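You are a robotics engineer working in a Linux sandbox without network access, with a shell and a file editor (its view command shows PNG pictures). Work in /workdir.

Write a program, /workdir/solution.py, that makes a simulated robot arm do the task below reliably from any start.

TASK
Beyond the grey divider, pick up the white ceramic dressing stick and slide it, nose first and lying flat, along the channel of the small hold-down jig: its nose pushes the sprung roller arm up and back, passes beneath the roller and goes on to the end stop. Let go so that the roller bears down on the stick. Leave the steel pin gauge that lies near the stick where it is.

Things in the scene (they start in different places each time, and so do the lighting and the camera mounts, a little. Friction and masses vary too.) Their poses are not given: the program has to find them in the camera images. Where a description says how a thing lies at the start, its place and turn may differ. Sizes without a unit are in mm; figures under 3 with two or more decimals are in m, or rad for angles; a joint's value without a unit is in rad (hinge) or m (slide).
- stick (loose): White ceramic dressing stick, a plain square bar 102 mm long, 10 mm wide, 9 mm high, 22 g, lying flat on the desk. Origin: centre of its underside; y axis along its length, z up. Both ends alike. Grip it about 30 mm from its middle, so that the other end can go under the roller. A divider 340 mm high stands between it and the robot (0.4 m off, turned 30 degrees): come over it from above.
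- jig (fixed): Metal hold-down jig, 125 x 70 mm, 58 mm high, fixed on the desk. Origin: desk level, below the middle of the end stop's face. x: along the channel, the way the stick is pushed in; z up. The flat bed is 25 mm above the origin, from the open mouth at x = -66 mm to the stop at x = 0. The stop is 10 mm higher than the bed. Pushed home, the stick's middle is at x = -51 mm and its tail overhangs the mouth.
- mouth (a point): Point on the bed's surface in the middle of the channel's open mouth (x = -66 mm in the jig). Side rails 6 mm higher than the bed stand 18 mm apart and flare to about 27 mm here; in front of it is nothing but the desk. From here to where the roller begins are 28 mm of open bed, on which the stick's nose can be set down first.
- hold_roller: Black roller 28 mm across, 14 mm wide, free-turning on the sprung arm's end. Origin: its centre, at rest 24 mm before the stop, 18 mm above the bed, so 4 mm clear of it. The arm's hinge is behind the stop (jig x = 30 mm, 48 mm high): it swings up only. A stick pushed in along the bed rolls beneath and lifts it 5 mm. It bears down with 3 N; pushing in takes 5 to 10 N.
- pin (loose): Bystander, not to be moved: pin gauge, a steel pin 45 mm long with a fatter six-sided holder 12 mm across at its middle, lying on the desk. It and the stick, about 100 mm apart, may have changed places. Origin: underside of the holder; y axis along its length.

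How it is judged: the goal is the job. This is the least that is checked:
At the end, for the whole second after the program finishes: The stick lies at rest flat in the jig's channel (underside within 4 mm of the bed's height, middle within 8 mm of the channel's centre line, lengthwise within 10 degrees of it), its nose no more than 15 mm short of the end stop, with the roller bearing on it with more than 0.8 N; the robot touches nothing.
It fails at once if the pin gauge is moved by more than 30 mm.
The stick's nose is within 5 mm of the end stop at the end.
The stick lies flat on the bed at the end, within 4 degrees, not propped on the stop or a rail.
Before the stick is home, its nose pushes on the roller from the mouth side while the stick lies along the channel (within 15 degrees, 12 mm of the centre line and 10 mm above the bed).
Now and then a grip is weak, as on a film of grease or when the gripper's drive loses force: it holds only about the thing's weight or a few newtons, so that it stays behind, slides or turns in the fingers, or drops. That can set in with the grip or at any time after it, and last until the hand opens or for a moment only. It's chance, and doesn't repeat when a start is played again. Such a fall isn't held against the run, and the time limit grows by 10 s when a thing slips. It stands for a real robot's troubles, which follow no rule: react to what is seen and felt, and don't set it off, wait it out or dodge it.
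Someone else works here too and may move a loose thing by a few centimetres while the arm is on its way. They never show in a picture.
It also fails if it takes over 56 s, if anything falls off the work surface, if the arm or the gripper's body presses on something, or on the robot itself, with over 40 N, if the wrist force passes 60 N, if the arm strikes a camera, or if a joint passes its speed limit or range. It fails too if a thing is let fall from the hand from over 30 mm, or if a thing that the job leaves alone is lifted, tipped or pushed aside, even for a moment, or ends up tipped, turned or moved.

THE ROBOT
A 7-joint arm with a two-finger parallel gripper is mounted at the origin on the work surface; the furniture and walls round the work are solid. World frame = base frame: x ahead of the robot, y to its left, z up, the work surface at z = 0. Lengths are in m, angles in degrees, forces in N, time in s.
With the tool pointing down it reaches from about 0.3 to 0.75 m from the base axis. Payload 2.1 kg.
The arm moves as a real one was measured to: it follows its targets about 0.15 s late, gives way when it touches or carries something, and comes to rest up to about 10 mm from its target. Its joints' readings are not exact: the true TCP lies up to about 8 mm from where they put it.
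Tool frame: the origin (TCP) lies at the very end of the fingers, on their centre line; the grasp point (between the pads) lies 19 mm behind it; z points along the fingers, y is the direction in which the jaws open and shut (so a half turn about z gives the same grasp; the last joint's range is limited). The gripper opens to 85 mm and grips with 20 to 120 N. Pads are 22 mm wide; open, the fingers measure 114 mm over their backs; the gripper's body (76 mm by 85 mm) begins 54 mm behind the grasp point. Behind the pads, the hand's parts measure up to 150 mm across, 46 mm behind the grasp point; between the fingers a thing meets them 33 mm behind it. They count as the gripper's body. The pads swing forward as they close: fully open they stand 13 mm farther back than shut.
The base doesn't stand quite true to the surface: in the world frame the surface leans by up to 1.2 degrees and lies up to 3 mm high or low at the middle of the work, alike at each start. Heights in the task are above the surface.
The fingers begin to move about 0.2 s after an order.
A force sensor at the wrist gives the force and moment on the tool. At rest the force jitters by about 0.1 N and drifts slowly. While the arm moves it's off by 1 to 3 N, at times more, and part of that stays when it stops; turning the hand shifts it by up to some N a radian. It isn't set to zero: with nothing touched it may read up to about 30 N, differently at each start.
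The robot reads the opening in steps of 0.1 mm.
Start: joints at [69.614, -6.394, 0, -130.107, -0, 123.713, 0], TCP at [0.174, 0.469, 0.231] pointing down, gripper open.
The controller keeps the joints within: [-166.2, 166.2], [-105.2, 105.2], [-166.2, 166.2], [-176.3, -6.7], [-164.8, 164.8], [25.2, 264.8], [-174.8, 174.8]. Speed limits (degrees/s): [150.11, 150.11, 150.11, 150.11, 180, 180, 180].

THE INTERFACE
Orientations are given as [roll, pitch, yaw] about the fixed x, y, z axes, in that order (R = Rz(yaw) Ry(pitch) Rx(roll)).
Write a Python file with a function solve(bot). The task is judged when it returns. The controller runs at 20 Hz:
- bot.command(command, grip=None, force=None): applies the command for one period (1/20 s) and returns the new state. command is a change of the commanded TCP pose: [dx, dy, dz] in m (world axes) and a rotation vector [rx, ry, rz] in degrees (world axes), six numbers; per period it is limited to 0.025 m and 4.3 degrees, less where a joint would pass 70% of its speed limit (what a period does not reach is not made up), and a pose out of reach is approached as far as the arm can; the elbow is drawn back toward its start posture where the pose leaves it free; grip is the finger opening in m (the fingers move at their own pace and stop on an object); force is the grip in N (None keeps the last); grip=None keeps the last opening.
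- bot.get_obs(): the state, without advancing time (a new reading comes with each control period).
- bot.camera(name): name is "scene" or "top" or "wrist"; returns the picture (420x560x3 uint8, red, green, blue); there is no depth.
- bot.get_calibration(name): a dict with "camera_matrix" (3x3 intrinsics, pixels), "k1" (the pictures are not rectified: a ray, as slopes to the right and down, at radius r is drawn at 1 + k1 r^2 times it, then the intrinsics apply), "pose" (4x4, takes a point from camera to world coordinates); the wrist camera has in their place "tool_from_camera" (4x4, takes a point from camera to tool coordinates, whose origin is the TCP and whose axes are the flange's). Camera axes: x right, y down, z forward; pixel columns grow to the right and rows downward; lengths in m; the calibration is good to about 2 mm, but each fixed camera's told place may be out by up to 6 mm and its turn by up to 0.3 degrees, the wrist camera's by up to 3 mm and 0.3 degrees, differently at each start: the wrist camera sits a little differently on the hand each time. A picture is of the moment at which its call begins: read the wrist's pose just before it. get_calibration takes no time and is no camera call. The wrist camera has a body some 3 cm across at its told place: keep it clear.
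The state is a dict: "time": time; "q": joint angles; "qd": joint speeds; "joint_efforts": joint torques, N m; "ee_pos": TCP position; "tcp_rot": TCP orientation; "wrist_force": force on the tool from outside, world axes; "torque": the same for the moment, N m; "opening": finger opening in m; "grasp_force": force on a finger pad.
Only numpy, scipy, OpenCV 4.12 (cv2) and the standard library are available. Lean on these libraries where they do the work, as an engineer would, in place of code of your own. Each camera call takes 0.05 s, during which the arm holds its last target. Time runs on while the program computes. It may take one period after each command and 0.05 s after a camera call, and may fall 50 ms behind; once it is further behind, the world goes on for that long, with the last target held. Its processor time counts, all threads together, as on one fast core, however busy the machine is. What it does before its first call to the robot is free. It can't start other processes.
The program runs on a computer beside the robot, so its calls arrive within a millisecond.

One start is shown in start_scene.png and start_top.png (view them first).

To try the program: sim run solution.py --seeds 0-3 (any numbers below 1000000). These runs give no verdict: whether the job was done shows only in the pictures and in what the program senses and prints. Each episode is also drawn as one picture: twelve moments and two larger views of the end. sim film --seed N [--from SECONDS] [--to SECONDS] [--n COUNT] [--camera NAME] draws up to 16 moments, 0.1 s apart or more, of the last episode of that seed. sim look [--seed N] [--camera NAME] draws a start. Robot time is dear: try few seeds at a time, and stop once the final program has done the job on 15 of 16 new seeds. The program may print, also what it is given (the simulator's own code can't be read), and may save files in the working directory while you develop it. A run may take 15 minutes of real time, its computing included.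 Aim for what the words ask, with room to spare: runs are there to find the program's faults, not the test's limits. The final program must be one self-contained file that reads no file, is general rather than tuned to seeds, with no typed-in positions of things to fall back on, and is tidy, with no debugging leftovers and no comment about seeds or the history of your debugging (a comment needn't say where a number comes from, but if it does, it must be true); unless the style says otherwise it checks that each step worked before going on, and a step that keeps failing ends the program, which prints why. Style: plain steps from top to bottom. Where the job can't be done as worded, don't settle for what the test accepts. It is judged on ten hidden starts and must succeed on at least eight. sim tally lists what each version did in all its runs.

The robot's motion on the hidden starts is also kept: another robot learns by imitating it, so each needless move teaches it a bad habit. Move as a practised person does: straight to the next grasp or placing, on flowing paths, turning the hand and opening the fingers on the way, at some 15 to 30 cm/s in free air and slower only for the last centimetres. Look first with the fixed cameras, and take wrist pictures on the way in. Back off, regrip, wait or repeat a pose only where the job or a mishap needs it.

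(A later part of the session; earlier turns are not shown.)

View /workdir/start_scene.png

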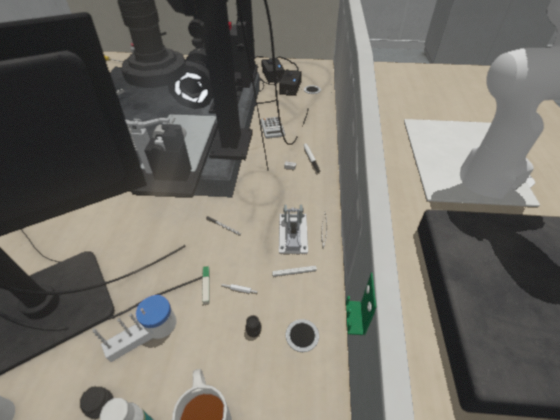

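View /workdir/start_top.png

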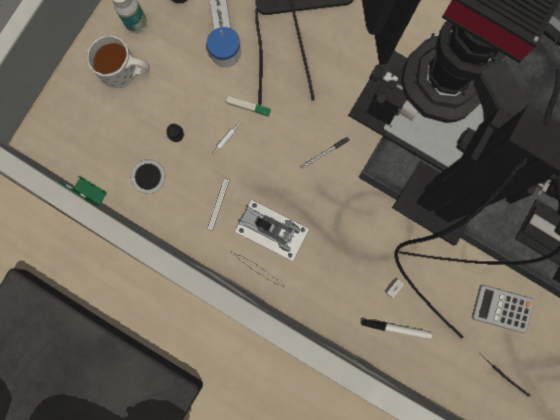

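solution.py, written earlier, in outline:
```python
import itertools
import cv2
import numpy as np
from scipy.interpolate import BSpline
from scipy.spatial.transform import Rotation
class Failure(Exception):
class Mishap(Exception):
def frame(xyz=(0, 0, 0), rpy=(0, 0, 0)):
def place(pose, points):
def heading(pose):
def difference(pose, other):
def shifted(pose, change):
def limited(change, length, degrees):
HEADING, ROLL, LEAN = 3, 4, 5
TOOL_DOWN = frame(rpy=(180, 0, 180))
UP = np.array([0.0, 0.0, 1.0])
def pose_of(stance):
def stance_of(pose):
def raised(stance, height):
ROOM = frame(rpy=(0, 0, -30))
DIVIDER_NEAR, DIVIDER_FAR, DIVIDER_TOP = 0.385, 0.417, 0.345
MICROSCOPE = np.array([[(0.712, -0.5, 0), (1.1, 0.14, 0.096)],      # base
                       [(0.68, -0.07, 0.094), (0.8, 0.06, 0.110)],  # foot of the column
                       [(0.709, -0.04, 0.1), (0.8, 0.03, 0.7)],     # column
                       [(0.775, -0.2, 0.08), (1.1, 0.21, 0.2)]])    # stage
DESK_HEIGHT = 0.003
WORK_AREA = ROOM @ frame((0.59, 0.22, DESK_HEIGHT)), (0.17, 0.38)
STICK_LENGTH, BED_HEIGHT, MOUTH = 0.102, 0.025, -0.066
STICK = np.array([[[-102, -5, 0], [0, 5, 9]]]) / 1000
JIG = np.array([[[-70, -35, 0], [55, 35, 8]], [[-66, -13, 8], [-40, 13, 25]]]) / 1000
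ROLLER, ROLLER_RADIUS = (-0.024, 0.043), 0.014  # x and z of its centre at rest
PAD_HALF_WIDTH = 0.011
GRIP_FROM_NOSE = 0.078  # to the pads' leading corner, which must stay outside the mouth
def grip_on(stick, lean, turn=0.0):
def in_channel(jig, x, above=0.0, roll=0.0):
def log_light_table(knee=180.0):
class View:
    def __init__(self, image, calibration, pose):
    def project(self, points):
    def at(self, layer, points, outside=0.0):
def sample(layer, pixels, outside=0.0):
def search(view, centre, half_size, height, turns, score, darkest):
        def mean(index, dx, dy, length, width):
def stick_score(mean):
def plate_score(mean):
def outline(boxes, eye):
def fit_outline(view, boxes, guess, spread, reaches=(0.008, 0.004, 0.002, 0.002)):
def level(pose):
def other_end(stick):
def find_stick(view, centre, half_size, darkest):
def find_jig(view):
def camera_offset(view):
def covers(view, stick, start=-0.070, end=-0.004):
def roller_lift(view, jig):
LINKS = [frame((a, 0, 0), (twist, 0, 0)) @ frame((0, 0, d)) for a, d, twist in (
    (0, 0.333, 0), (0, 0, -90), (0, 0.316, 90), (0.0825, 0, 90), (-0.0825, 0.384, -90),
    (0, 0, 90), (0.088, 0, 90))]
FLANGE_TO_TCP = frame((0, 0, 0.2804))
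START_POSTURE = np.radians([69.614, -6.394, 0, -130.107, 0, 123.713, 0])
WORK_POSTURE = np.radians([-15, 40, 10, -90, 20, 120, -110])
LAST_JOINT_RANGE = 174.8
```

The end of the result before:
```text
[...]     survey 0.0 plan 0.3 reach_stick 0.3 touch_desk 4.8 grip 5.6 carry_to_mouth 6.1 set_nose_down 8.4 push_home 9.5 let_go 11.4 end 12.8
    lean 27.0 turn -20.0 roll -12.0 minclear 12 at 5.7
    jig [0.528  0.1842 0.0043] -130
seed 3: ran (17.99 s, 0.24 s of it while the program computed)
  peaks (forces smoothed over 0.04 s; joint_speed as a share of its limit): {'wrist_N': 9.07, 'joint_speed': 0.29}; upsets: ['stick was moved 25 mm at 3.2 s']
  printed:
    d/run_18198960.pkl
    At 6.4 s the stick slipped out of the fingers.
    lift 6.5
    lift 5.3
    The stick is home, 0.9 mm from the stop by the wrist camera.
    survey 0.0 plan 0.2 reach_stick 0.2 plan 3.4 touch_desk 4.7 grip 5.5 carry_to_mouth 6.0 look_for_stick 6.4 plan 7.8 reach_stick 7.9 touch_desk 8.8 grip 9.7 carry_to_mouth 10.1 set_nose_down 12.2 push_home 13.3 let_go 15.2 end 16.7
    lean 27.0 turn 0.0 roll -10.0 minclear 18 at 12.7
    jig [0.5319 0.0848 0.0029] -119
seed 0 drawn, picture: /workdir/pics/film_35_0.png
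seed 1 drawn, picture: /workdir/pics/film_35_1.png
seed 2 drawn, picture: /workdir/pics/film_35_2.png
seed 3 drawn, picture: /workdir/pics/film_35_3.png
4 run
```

```bash
cd /workdir; python3 show.py d/run_18095753.pkl 8.4 28
```

View /workdir/m.png

View /workdir/m2.png

```text
8.68 stick [ 622.3 -194.1   48. ] [  13.4    0.2 -122.8] 73 9 d [-0.2 -0.1 -0. ]
8.68 jig   [ 559.  -311.7    3.1] [  -0.     0.  -122.9] 16 15 d [-5.3  3.1  0.1]
8.78 stick [ 623.6 -198.4   44.1] [  13.4    0.4 -123.3] 73 9 d [-0.3 -0.1 -0. ]
8.78 jig   [ 559.4 -310.7    3.2] [  -0.    0. -123.] 20 14 d [-1.  -0.1  0.1]
14.78 stick [ 567.6 -218.2    6.1] [  -0.     0.  -104.2] 102 18 d [ 3.9 -0.2  2.9]
15.07 stick [ 567.5 -218.4    6.5] [  -0.    -0.  -104.2] 102 18 d [ 0.2 -0.1  0.4]
15.38 stick [ 567.1 -218.1    5.8] [  -0.    -0.  -104.2] 102 18 d [-0.2 -0.4 -0.7]
15.68 stick [ 566.9 -217.9    6.1] [  -0.    -0.  -104.2] 102 18 d [-0.1 -0.3  0.3]
17.02 stick [ 568.2 -217.6    6.1] [  -0.     0.  -104.7] 76 10 d [ 0.2 -2.2  0. ]
17.32 stick [ 590.6 -143.1    8.9] [   0.3   -0.1 -104.7] 76 10 d [ 0. -0.  0.]
17.62 stick [ 602.7 -152.6   52.5] [   1.2    0.2 -109.7] 76 10 d [-0.1  0.  -0. ]
17.62 jig   [ 559.4 -310.7    3.2] [   0.    0. -123.] 0 0 d [0. 0. 0.]
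17.93 stick [ 611.9 -171.1   58.3] [   0.1    0.4 -119.1] 76 10 d [-0.2  0.  -0. ]
17.93 jig   [ 556.9 -317.9    3.2] [  -0.     0.  -122.9] 1 27 d [ 7.4  1.8 -0. ]
18.23 stick [ 630.  -190.3   46.3] [  -0.2    0.5 -123.2] 76 10 d [-0.1  0.  -0. ]
18.23 jig   [ 555.4 -316.9    5.5] [  -0.     0.  -123.2] 11 34 d [7.4 0.1 2.2]
18.32 stick [ 631.4 -194.4   40.6] [  -0.3    0.3 -123.5] 76 10 d [-0.2 -0.  -0. ]
18.32 jig   [ 555.6 -316.9    5.5] [  -0.    -0.  -123.2] 14 31 d [7.3 0.2 2.2]
22.27 jig   [ 555.3 -317.8    4.6] [   0.    -0.  -123.4] 70 22 d [ 0.9  0.2 -0.9]
22.27 stick [ 557.6 -315.    29.6] [   0.    -0.  -122.2] 42 9 d [ 0.4  0.4 -0. ]
25.73 jig   [ 555.2 -317.9    4.8] [   0.    -0.  -123.5] 69 21 d [ 0.1 -0.   0.2]
25.73 stick [ 556.9 -315.3   29.8] [   0.    -0.  -123.2] 41 9 d [ 0.9 -0.  -0. ]
```

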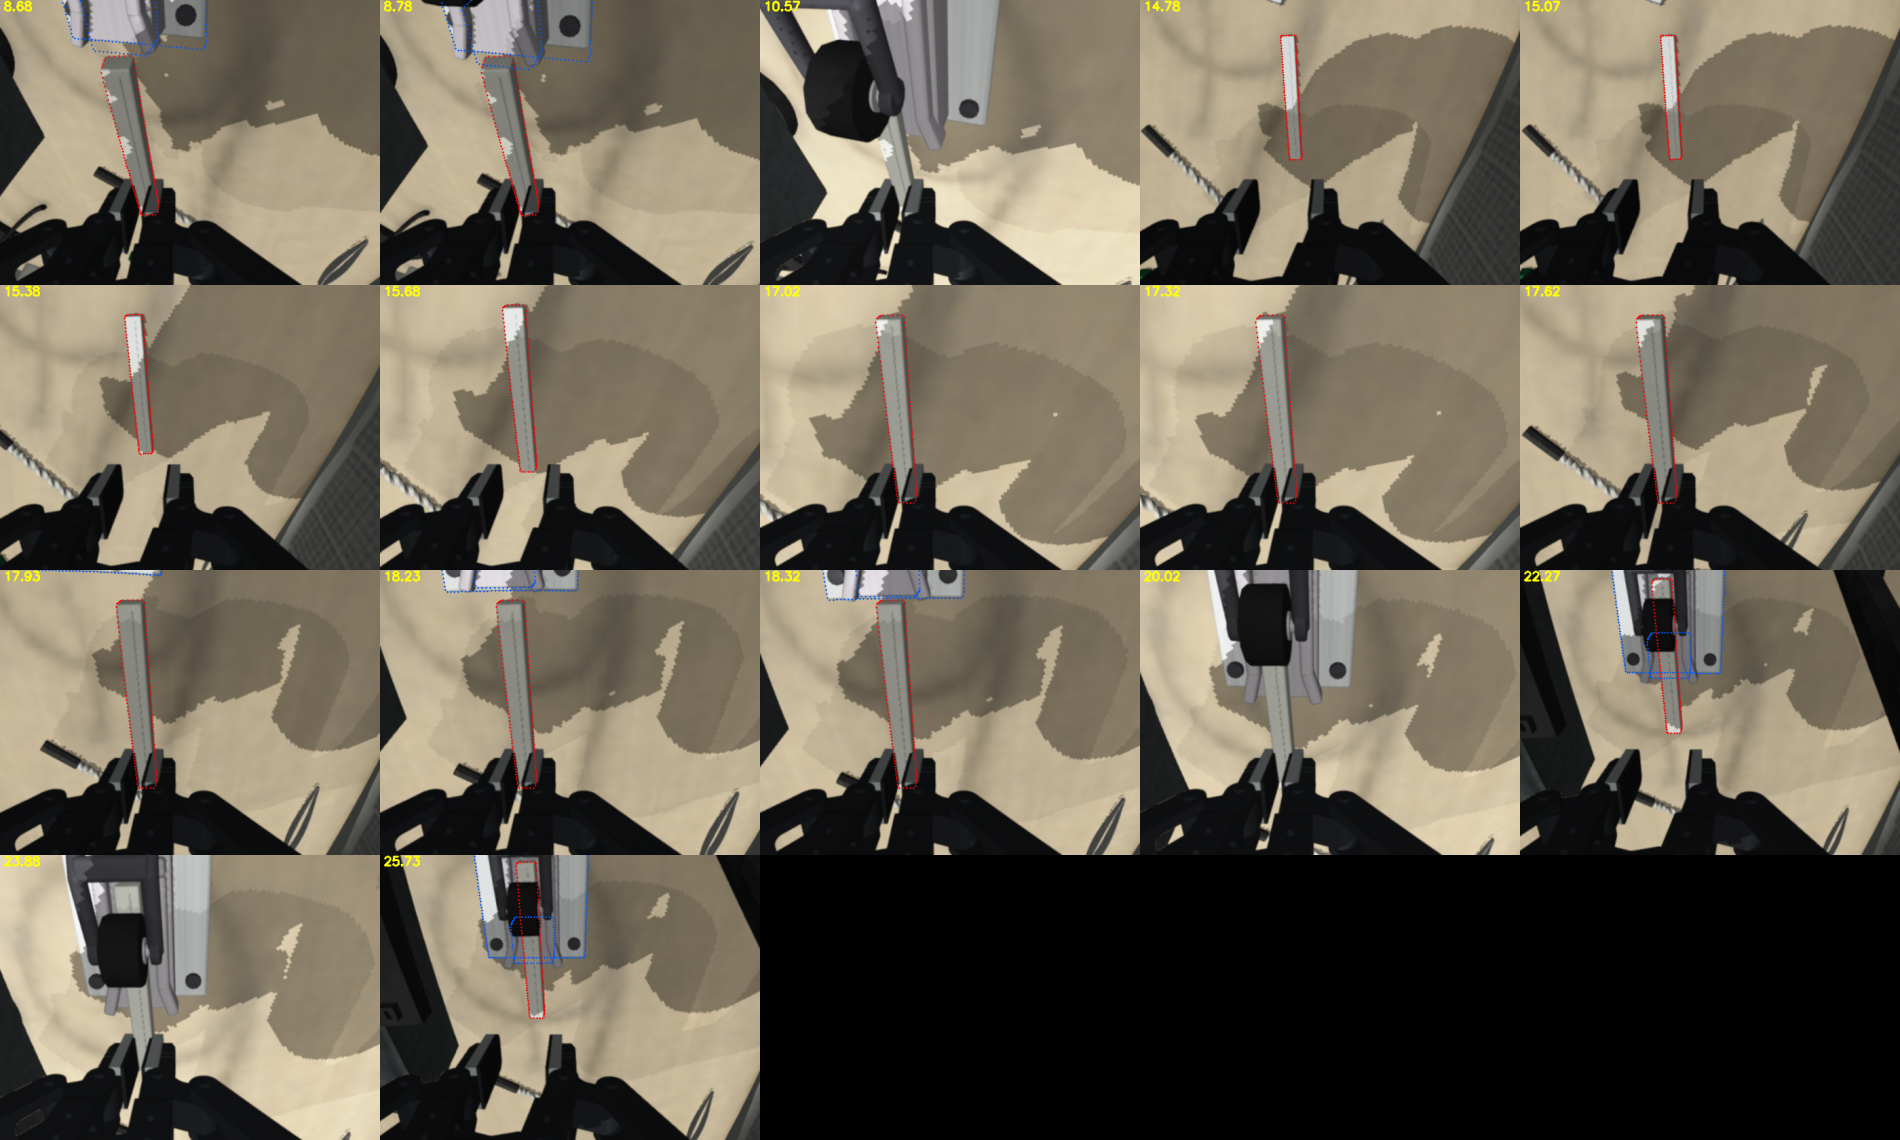

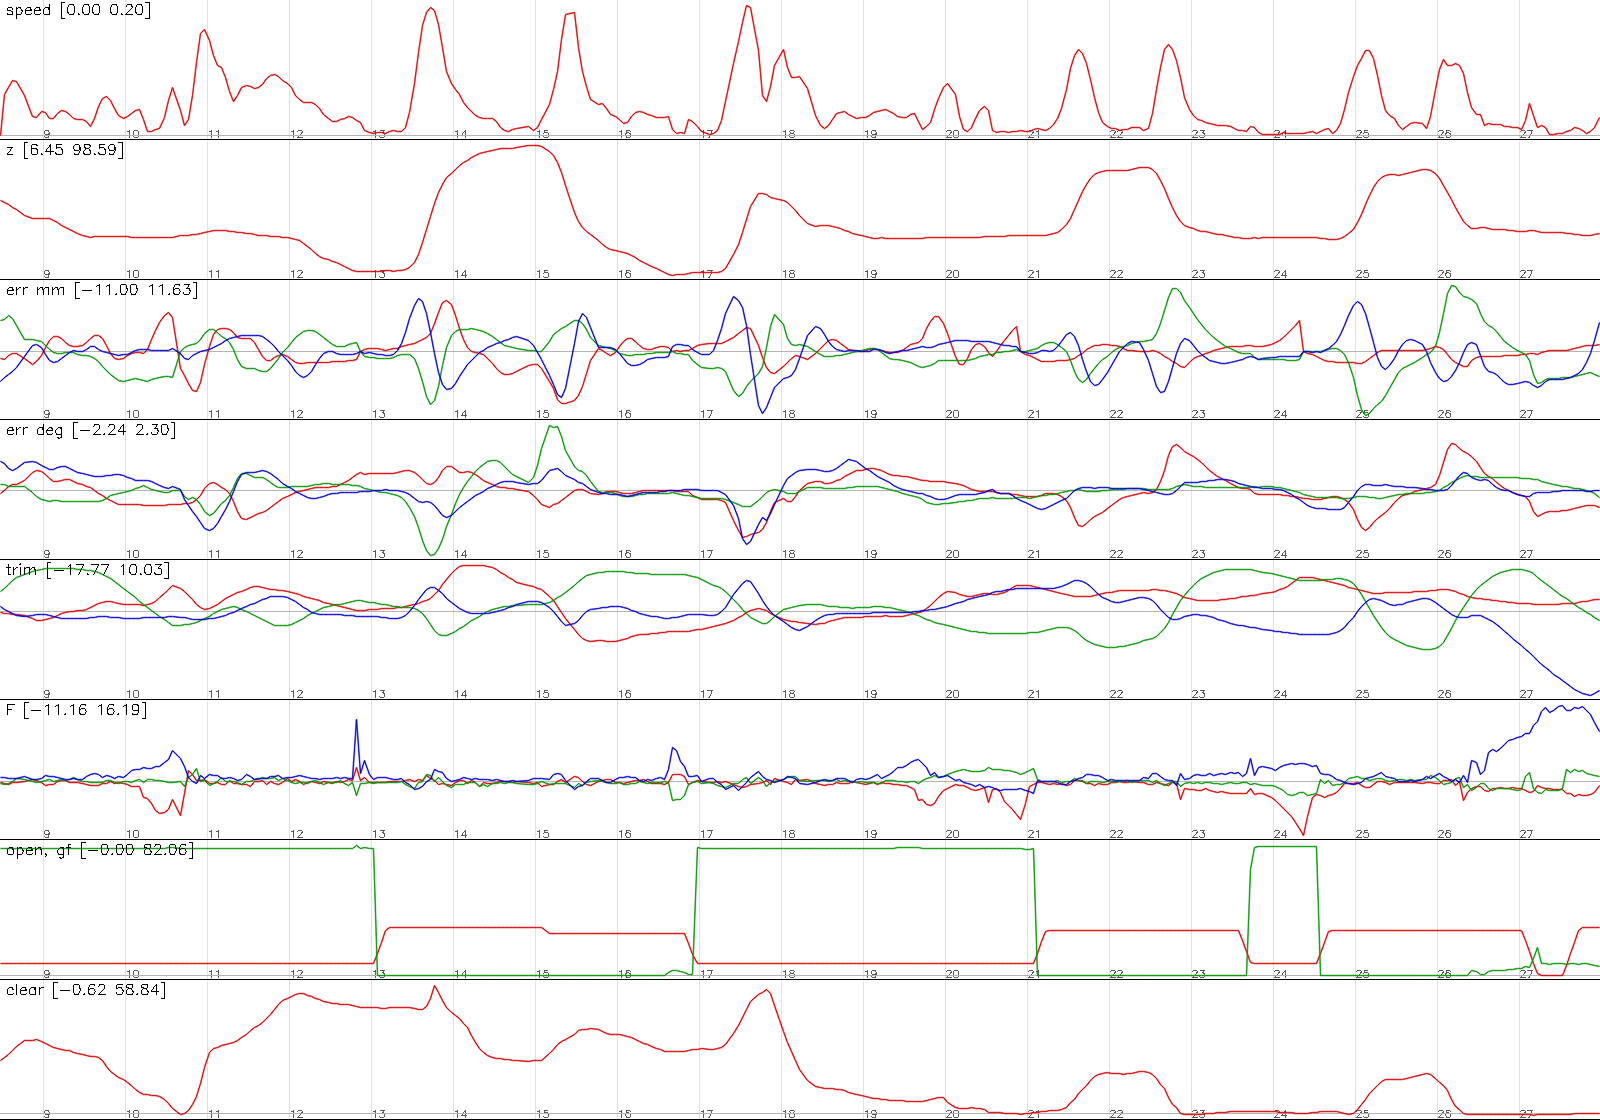

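```bash
cd /workdir; cat > fr.py <<'E'
import glob,pickle,lib
from solution import *
np.set_printoptions(precision=2,suppress=True,linewidth=200)
rows=[]
for f in sorted(glob.glob('d/run_*'))[1:]:
    L=pickle.load(open(f,'rb'))['log'];Q=np.array([l[0]['q'] for l in L]);t=np.array([l[0]['time'] for l in L]);V=np.gradient(Q,t,axis=0)
    F0=L[0][0]['wrist_force']
    for i in range(6,len(L)-3):
        v=V[i-3:i+2]
        if np.linalg.norm(L[i][0]['wrist_force']-F0)>3 or np.abs(v).max()>45 or np.abs(v[-1]-v[0]).max()>8:continue
        ok=(np.abs(v).min(0)>.4)&(np.abs(np.sign(v).sum(0))==5)
        if ok.sum()<6 or not ok[[1,3,5]].all():continue
        rows.append((lib.tcp(Q[i])[2],np.sign(v[2])*np.where(ok,1,.5),L[i-2][2]+.15*L[i-2][3]+L[i+1][3]))
print(len(rows));W=np.r_[1,1,1,.25,.25,.25]
Y=np.concatenate([r[2]*W for r in rows])
for name,Kf in(('diag',lambda J:np.eye(7)/np.degrees(1)),('droid',lambda J:np.linalg.inv(J.T@np.diag([750,750,750,15,15,15])@J+np.diag([40,30,50,25,35,25,10]))),
   ('droid400',lambda J:np.linalg.inv(J.T@np.diag([400,400,400,15,15,15])@J+np.diag([40,30,50,25,35,25,10])))):
    X=np.vstack([W[:,None]*(J@Kf(J))*s for J,s,y in rows]);k=np.linalg.lstsq(X,Y,rcond=None)[0]
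    print(name,k,(Y-X@k).reshape(-1,6).std(0)*1000,Y.reshape(-1,6).std(0)*1000)
E
python3 fr.py
cat > zoom.py <<'E'
import sys,pickle,lib
from solution import *
ims=[]
for a in sys.argv[1:]:
    f,t=a.split('@');r=pickle.load(open('d/run_%s.pkl'%f,'rb'));k=int(np.argmin([abs(p[1]['time']-float(t)) for p in r['pics']]));n,o,im,cal=r['pics'][k]
    hand=frame(o['ee_pos'],o['tcp_rot']);v=View(im,cal,hand@cal['tool_from_camera'])
    b=cv2.resize((255*(im/255)**.7).astype(np.uint8),None,fx=3,fy=3,interpolation=cv2.INTER_CUBIC)
    for kk,boxes,guess,(pose,al,ac),vp in r['fits']:
        if kk==k and len(boxes)>1:
            for u in v.project(place(pose,outline(boxes,place(np.linalg.inv(pose),vp[:3,3]))[0])): cv2.circle(b,tuple(np.int32(u*3+1.5)),2,(255,0,0),-1)
    ims.append(b[:660,150:1080])
lib.save('m.png',lib.grid(ims,2))
E
python3 zoom.py 18095753@8.78 18095753@10.57 18198833@8.75 18198833@10.5 18198833@23.1 18199212@7.8; python3 show.py d/run_18198833.pkl 7 24 | grep jig;python3 zoom.py 18095753@8.78 18095753@10.57 18198833@8.75 18198833@10.5 18198833@23.1 18199212@7.8
```

View /workdir/m.png

```text
117
diag [-0.02 -0.1   0.09  0.15  1.68  1.03  1.54] [5.21 2.27 3.57 2.97 1.86 3.27] [6.21 4.44 3.31 5.65 3.92 9.29]
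droid [0.02 0.79 2.15 1.15 1.97 1.43 0.74] [4.53 3.76 4.04 2.11 1.72 3.17] [6.21 4.44 3.31 5.65 3.92 9.29]
droid400 [-0.1   0.39  1.42  0.9   1.98  1.18  0.73] [4.7  3.55 4.38 2.19 1.64 3.3 ] [6.21 4.44 3.31 5.65 3.92 9.29]
8.18 jig   [ 595.1 -236.6    3. ] [   0.     0.  -131.4] 0 0 d [0. 0. 0.]
8.47 jig   [ 601.7 -235.     0.3] [  -0.     0.  -131.5] 5 16 d [-5.6  3.9 -2.7]
8.72 jig   [ 601.4 -234.4    5.9] [   0.     0.  -131.5] 20 14 d [-5.8  3.3  2.9]
17.77 jig   [ 601.4 -234.4    5.9] [   0.     0.  -131.5] 0 0 d [0. 0. 0.]
18.07 jig   [ 601.4 -234.4    5.9] [   0.     0.  -131.5] 0 0 d [0. 0. 0.]
18.38 jig   [ 595.  -234.9    6.1] [   0.     0.  -131.5] 1 21 d [ 4.6 -4.5  0.2]
18.57 jig   [ 599.8 -236.8    6.2] [   0.     0.  -131.5] 11 15 d [2.8 0.4 0.3]
19.07 jig   [ 597.  -240.2    5.8] [   0.    -0.  -131.5] 18 19 d [ 7.2  0.5 -0. ]
23.02 jig   [ 597.  -240.8    5.1] [   0.    -0.  -131.7] 60 22 d [ 0.5  0.4 -0.8]
```

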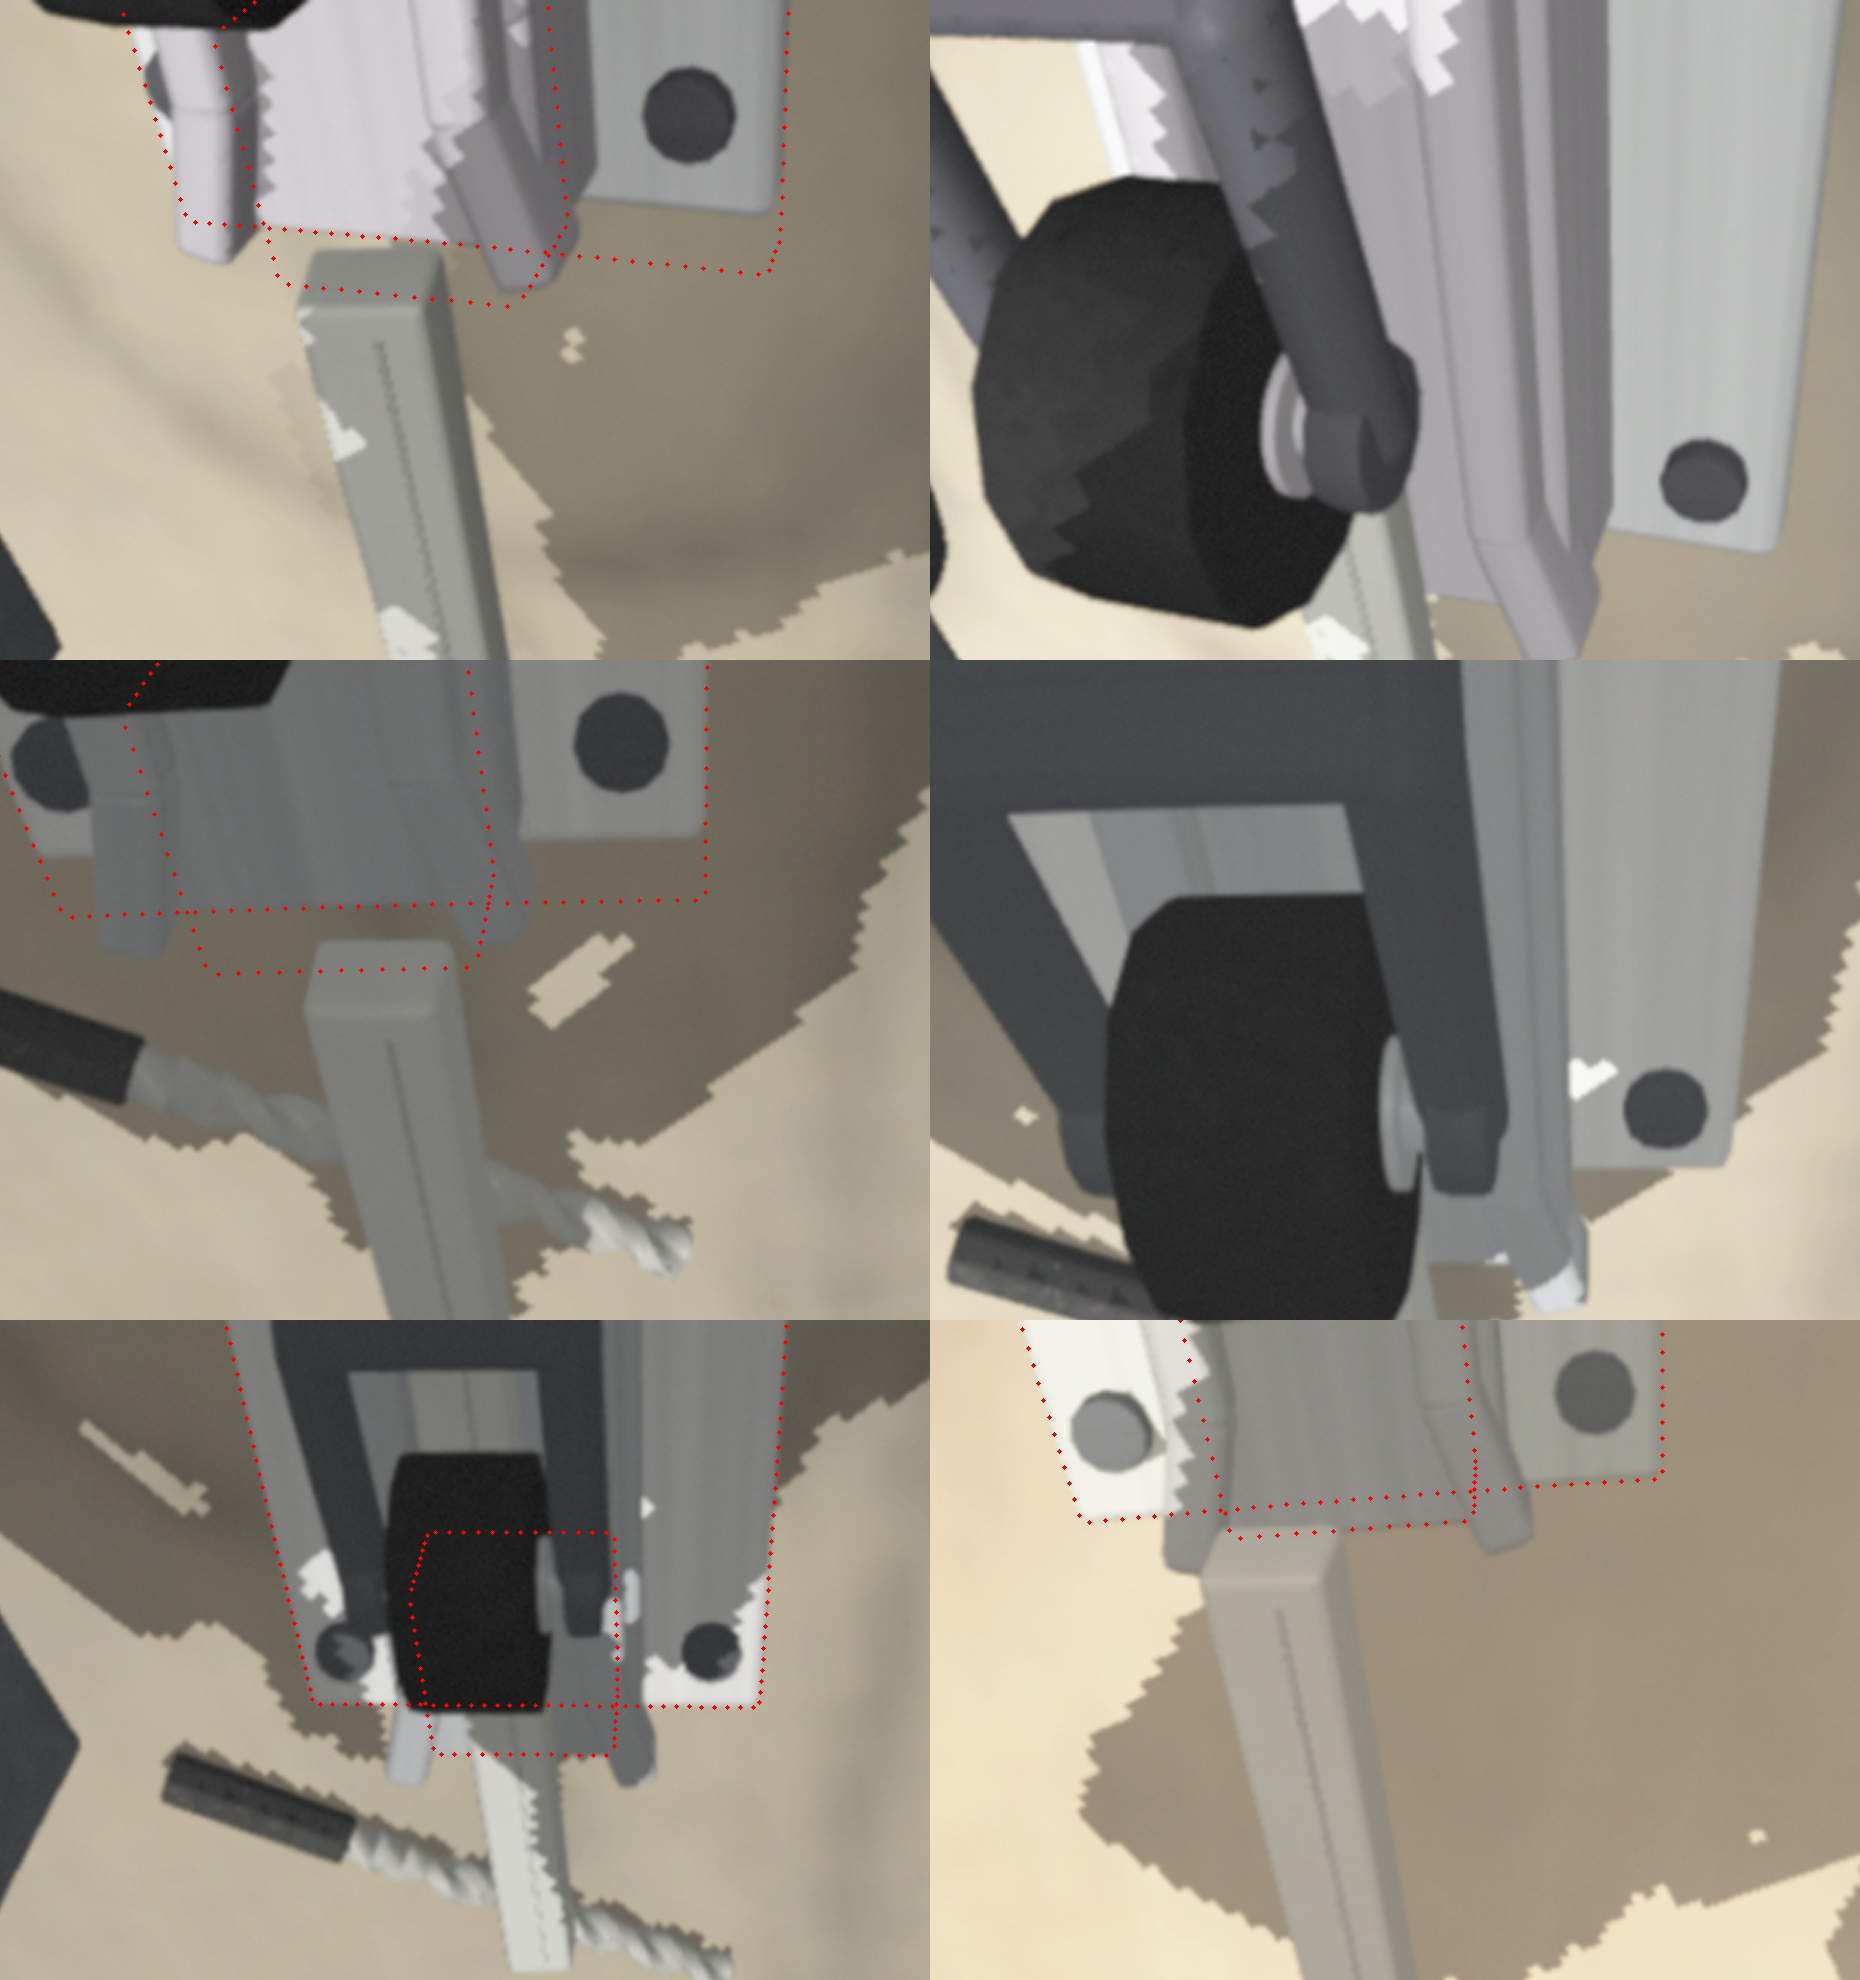

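```bash
cd /workdir; cat > fr2.py <<'E'
import glob,pickle,lib
from solution import *
from scipy.optimize import least_squares
np.set_printoptions(precision=2,suppress=True,linewidth=200)
W=np.r_[1,1,1,.25,.25,.25];w=.031*np.array([0,1,1,1,1,1,0]);D=[]
for n in('probe','probe2','probe3'):
    L=pickle.load(open(f'd/{n}.pkl','rb'))[0];q=lib.Q0.copy();C=[];ex=ea=None
    for i,(p,R,o) in enumerate(L):
        gap=1 if i==0 else round((o['time']-L[i-1][2]['time'])*20);T=np.eye(4);T[:3,:3]=R;T[:3,3]=p;q0=q
        for it in range(3):
            pp,RR,J,_=lib.tcp(q);e=np.r_[p-pp,Rotation.from_matrix(R@RR.T).as_rotvec()];Ji=np.linalg.pinv(J);q=q+np.degrees(Ji@e)
            if it==0:q=q+(np.eye(7)-Ji@J)@(w*(lib.Q0-q))
        if ex is None: ex=ea=T
        sh=1-.6**gap;ea=shifted(ea,sh*difference(T,ea));ex=shifted(ex,sh*difference(ea,ex))
        y=difference(ex,frame(o['ee_pos'],o['tcp_rot']))
        ok=np.linalg.norm(o['wrist_force']-L[0][2]['wrist_force'])<4 and not(n=='probe' and i>318) and np.abs(o['qd']).max()<25
        C.append((J,q-q0,y,ok))
    D.append(C)
def ev(Kf,delta,pr=False):
    X=[];Y=[]
    for C in D:
        s=np.zeros(7);a=np.zeros((6,7));b=a.copy()
        for J,dq,y,ok in C:
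            s=np.clip(s+dq/delta,-1,1);a=a+.4*((J@Kf(J))*s-a);b=b+.4*(a-b)
            if ok:X.append(W[:,None]*a);Y.append(W*y)
    X=np.vstack(X);Y=np.concatenate(Y);k=np.linalg.lstsq(X,Y,rcond=None)[0]
    print(delta,k,(Y-X@k).reshape(-1,6).std(0)*1000,np.sqrt((Y.reshape(-1,6)**2).mean(0))*1000)
for name,Kf in(('diag',lambda J:np.eye(7)/np.degrees(1)),('droid',lambda J:np.linalg.inv(J.T@np.diag([750,750,750,15,15,15])@J+np.diag([40,30,50,25,35,25,10])))):
    print(name)
    for d in(.2,.5,1,1.5): ev(Kf,d)
E
python3 fr2.py
```

```text
diag
0.2 [0.03 0.09 0.21 0.08 0.55 0.83 0.7 ] [3.66 2.57 2.99 3.85 2.88 2.15] [5.14 3.13 3.07 4.56 4.73 2.98]
0.5 [0.05 0.1  0.2  0.1  0.82 0.91 0.93] [3.54 2.32 2.9  2.97 2.53 1.57] [5.14 3.13 3.07 4.56 4.73 2.98]
1 [0.03 0.12 0.14 0.15 0.97 1.02 1.02] [3.37 2.11 2.79 2.17 2.14 1.2 ] [5.14 3.13 3.07 4.56 4.73 2.98]
1.5 [0.01 0.11 0.1  0.15 1.02 1.03 1.03] [3.35 2.07 2.9  1.95 1.99 1.19] [5.14 3.13 3.07 4.56 4.73 2.98]
droid
0.2 [0.58 1.02 2.23 0.53 0.69 1.21 0.31] [3.24 2.58 2.64 2.91 2.62 2.15] [5.14 3.13 3.07 4.56 4.73 2.98]
0.5 [0.42 1.08 2.33 0.56 0.95 1.32 0.39] [3.03 2.4  2.62 2.04 2.1  1.5 ] [5.14 3.13 3.07 4.56 4.73 2.98]
1 [0.35 1.18 2.02 0.53 1.09 1.43 0.43] [2.79 2.36 2.68 1.18 1.53 0.97] [5.14 3.13 3.07 4.56 4.73 2.98]
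1.5 [0.29 1.15 1.84 0.51 1.13 1.44 0.43] [2.8  2.37 2.82 1.16 1.41 1.01] [5.14 3.13 3.07 4.56 4.73 2.98]
```

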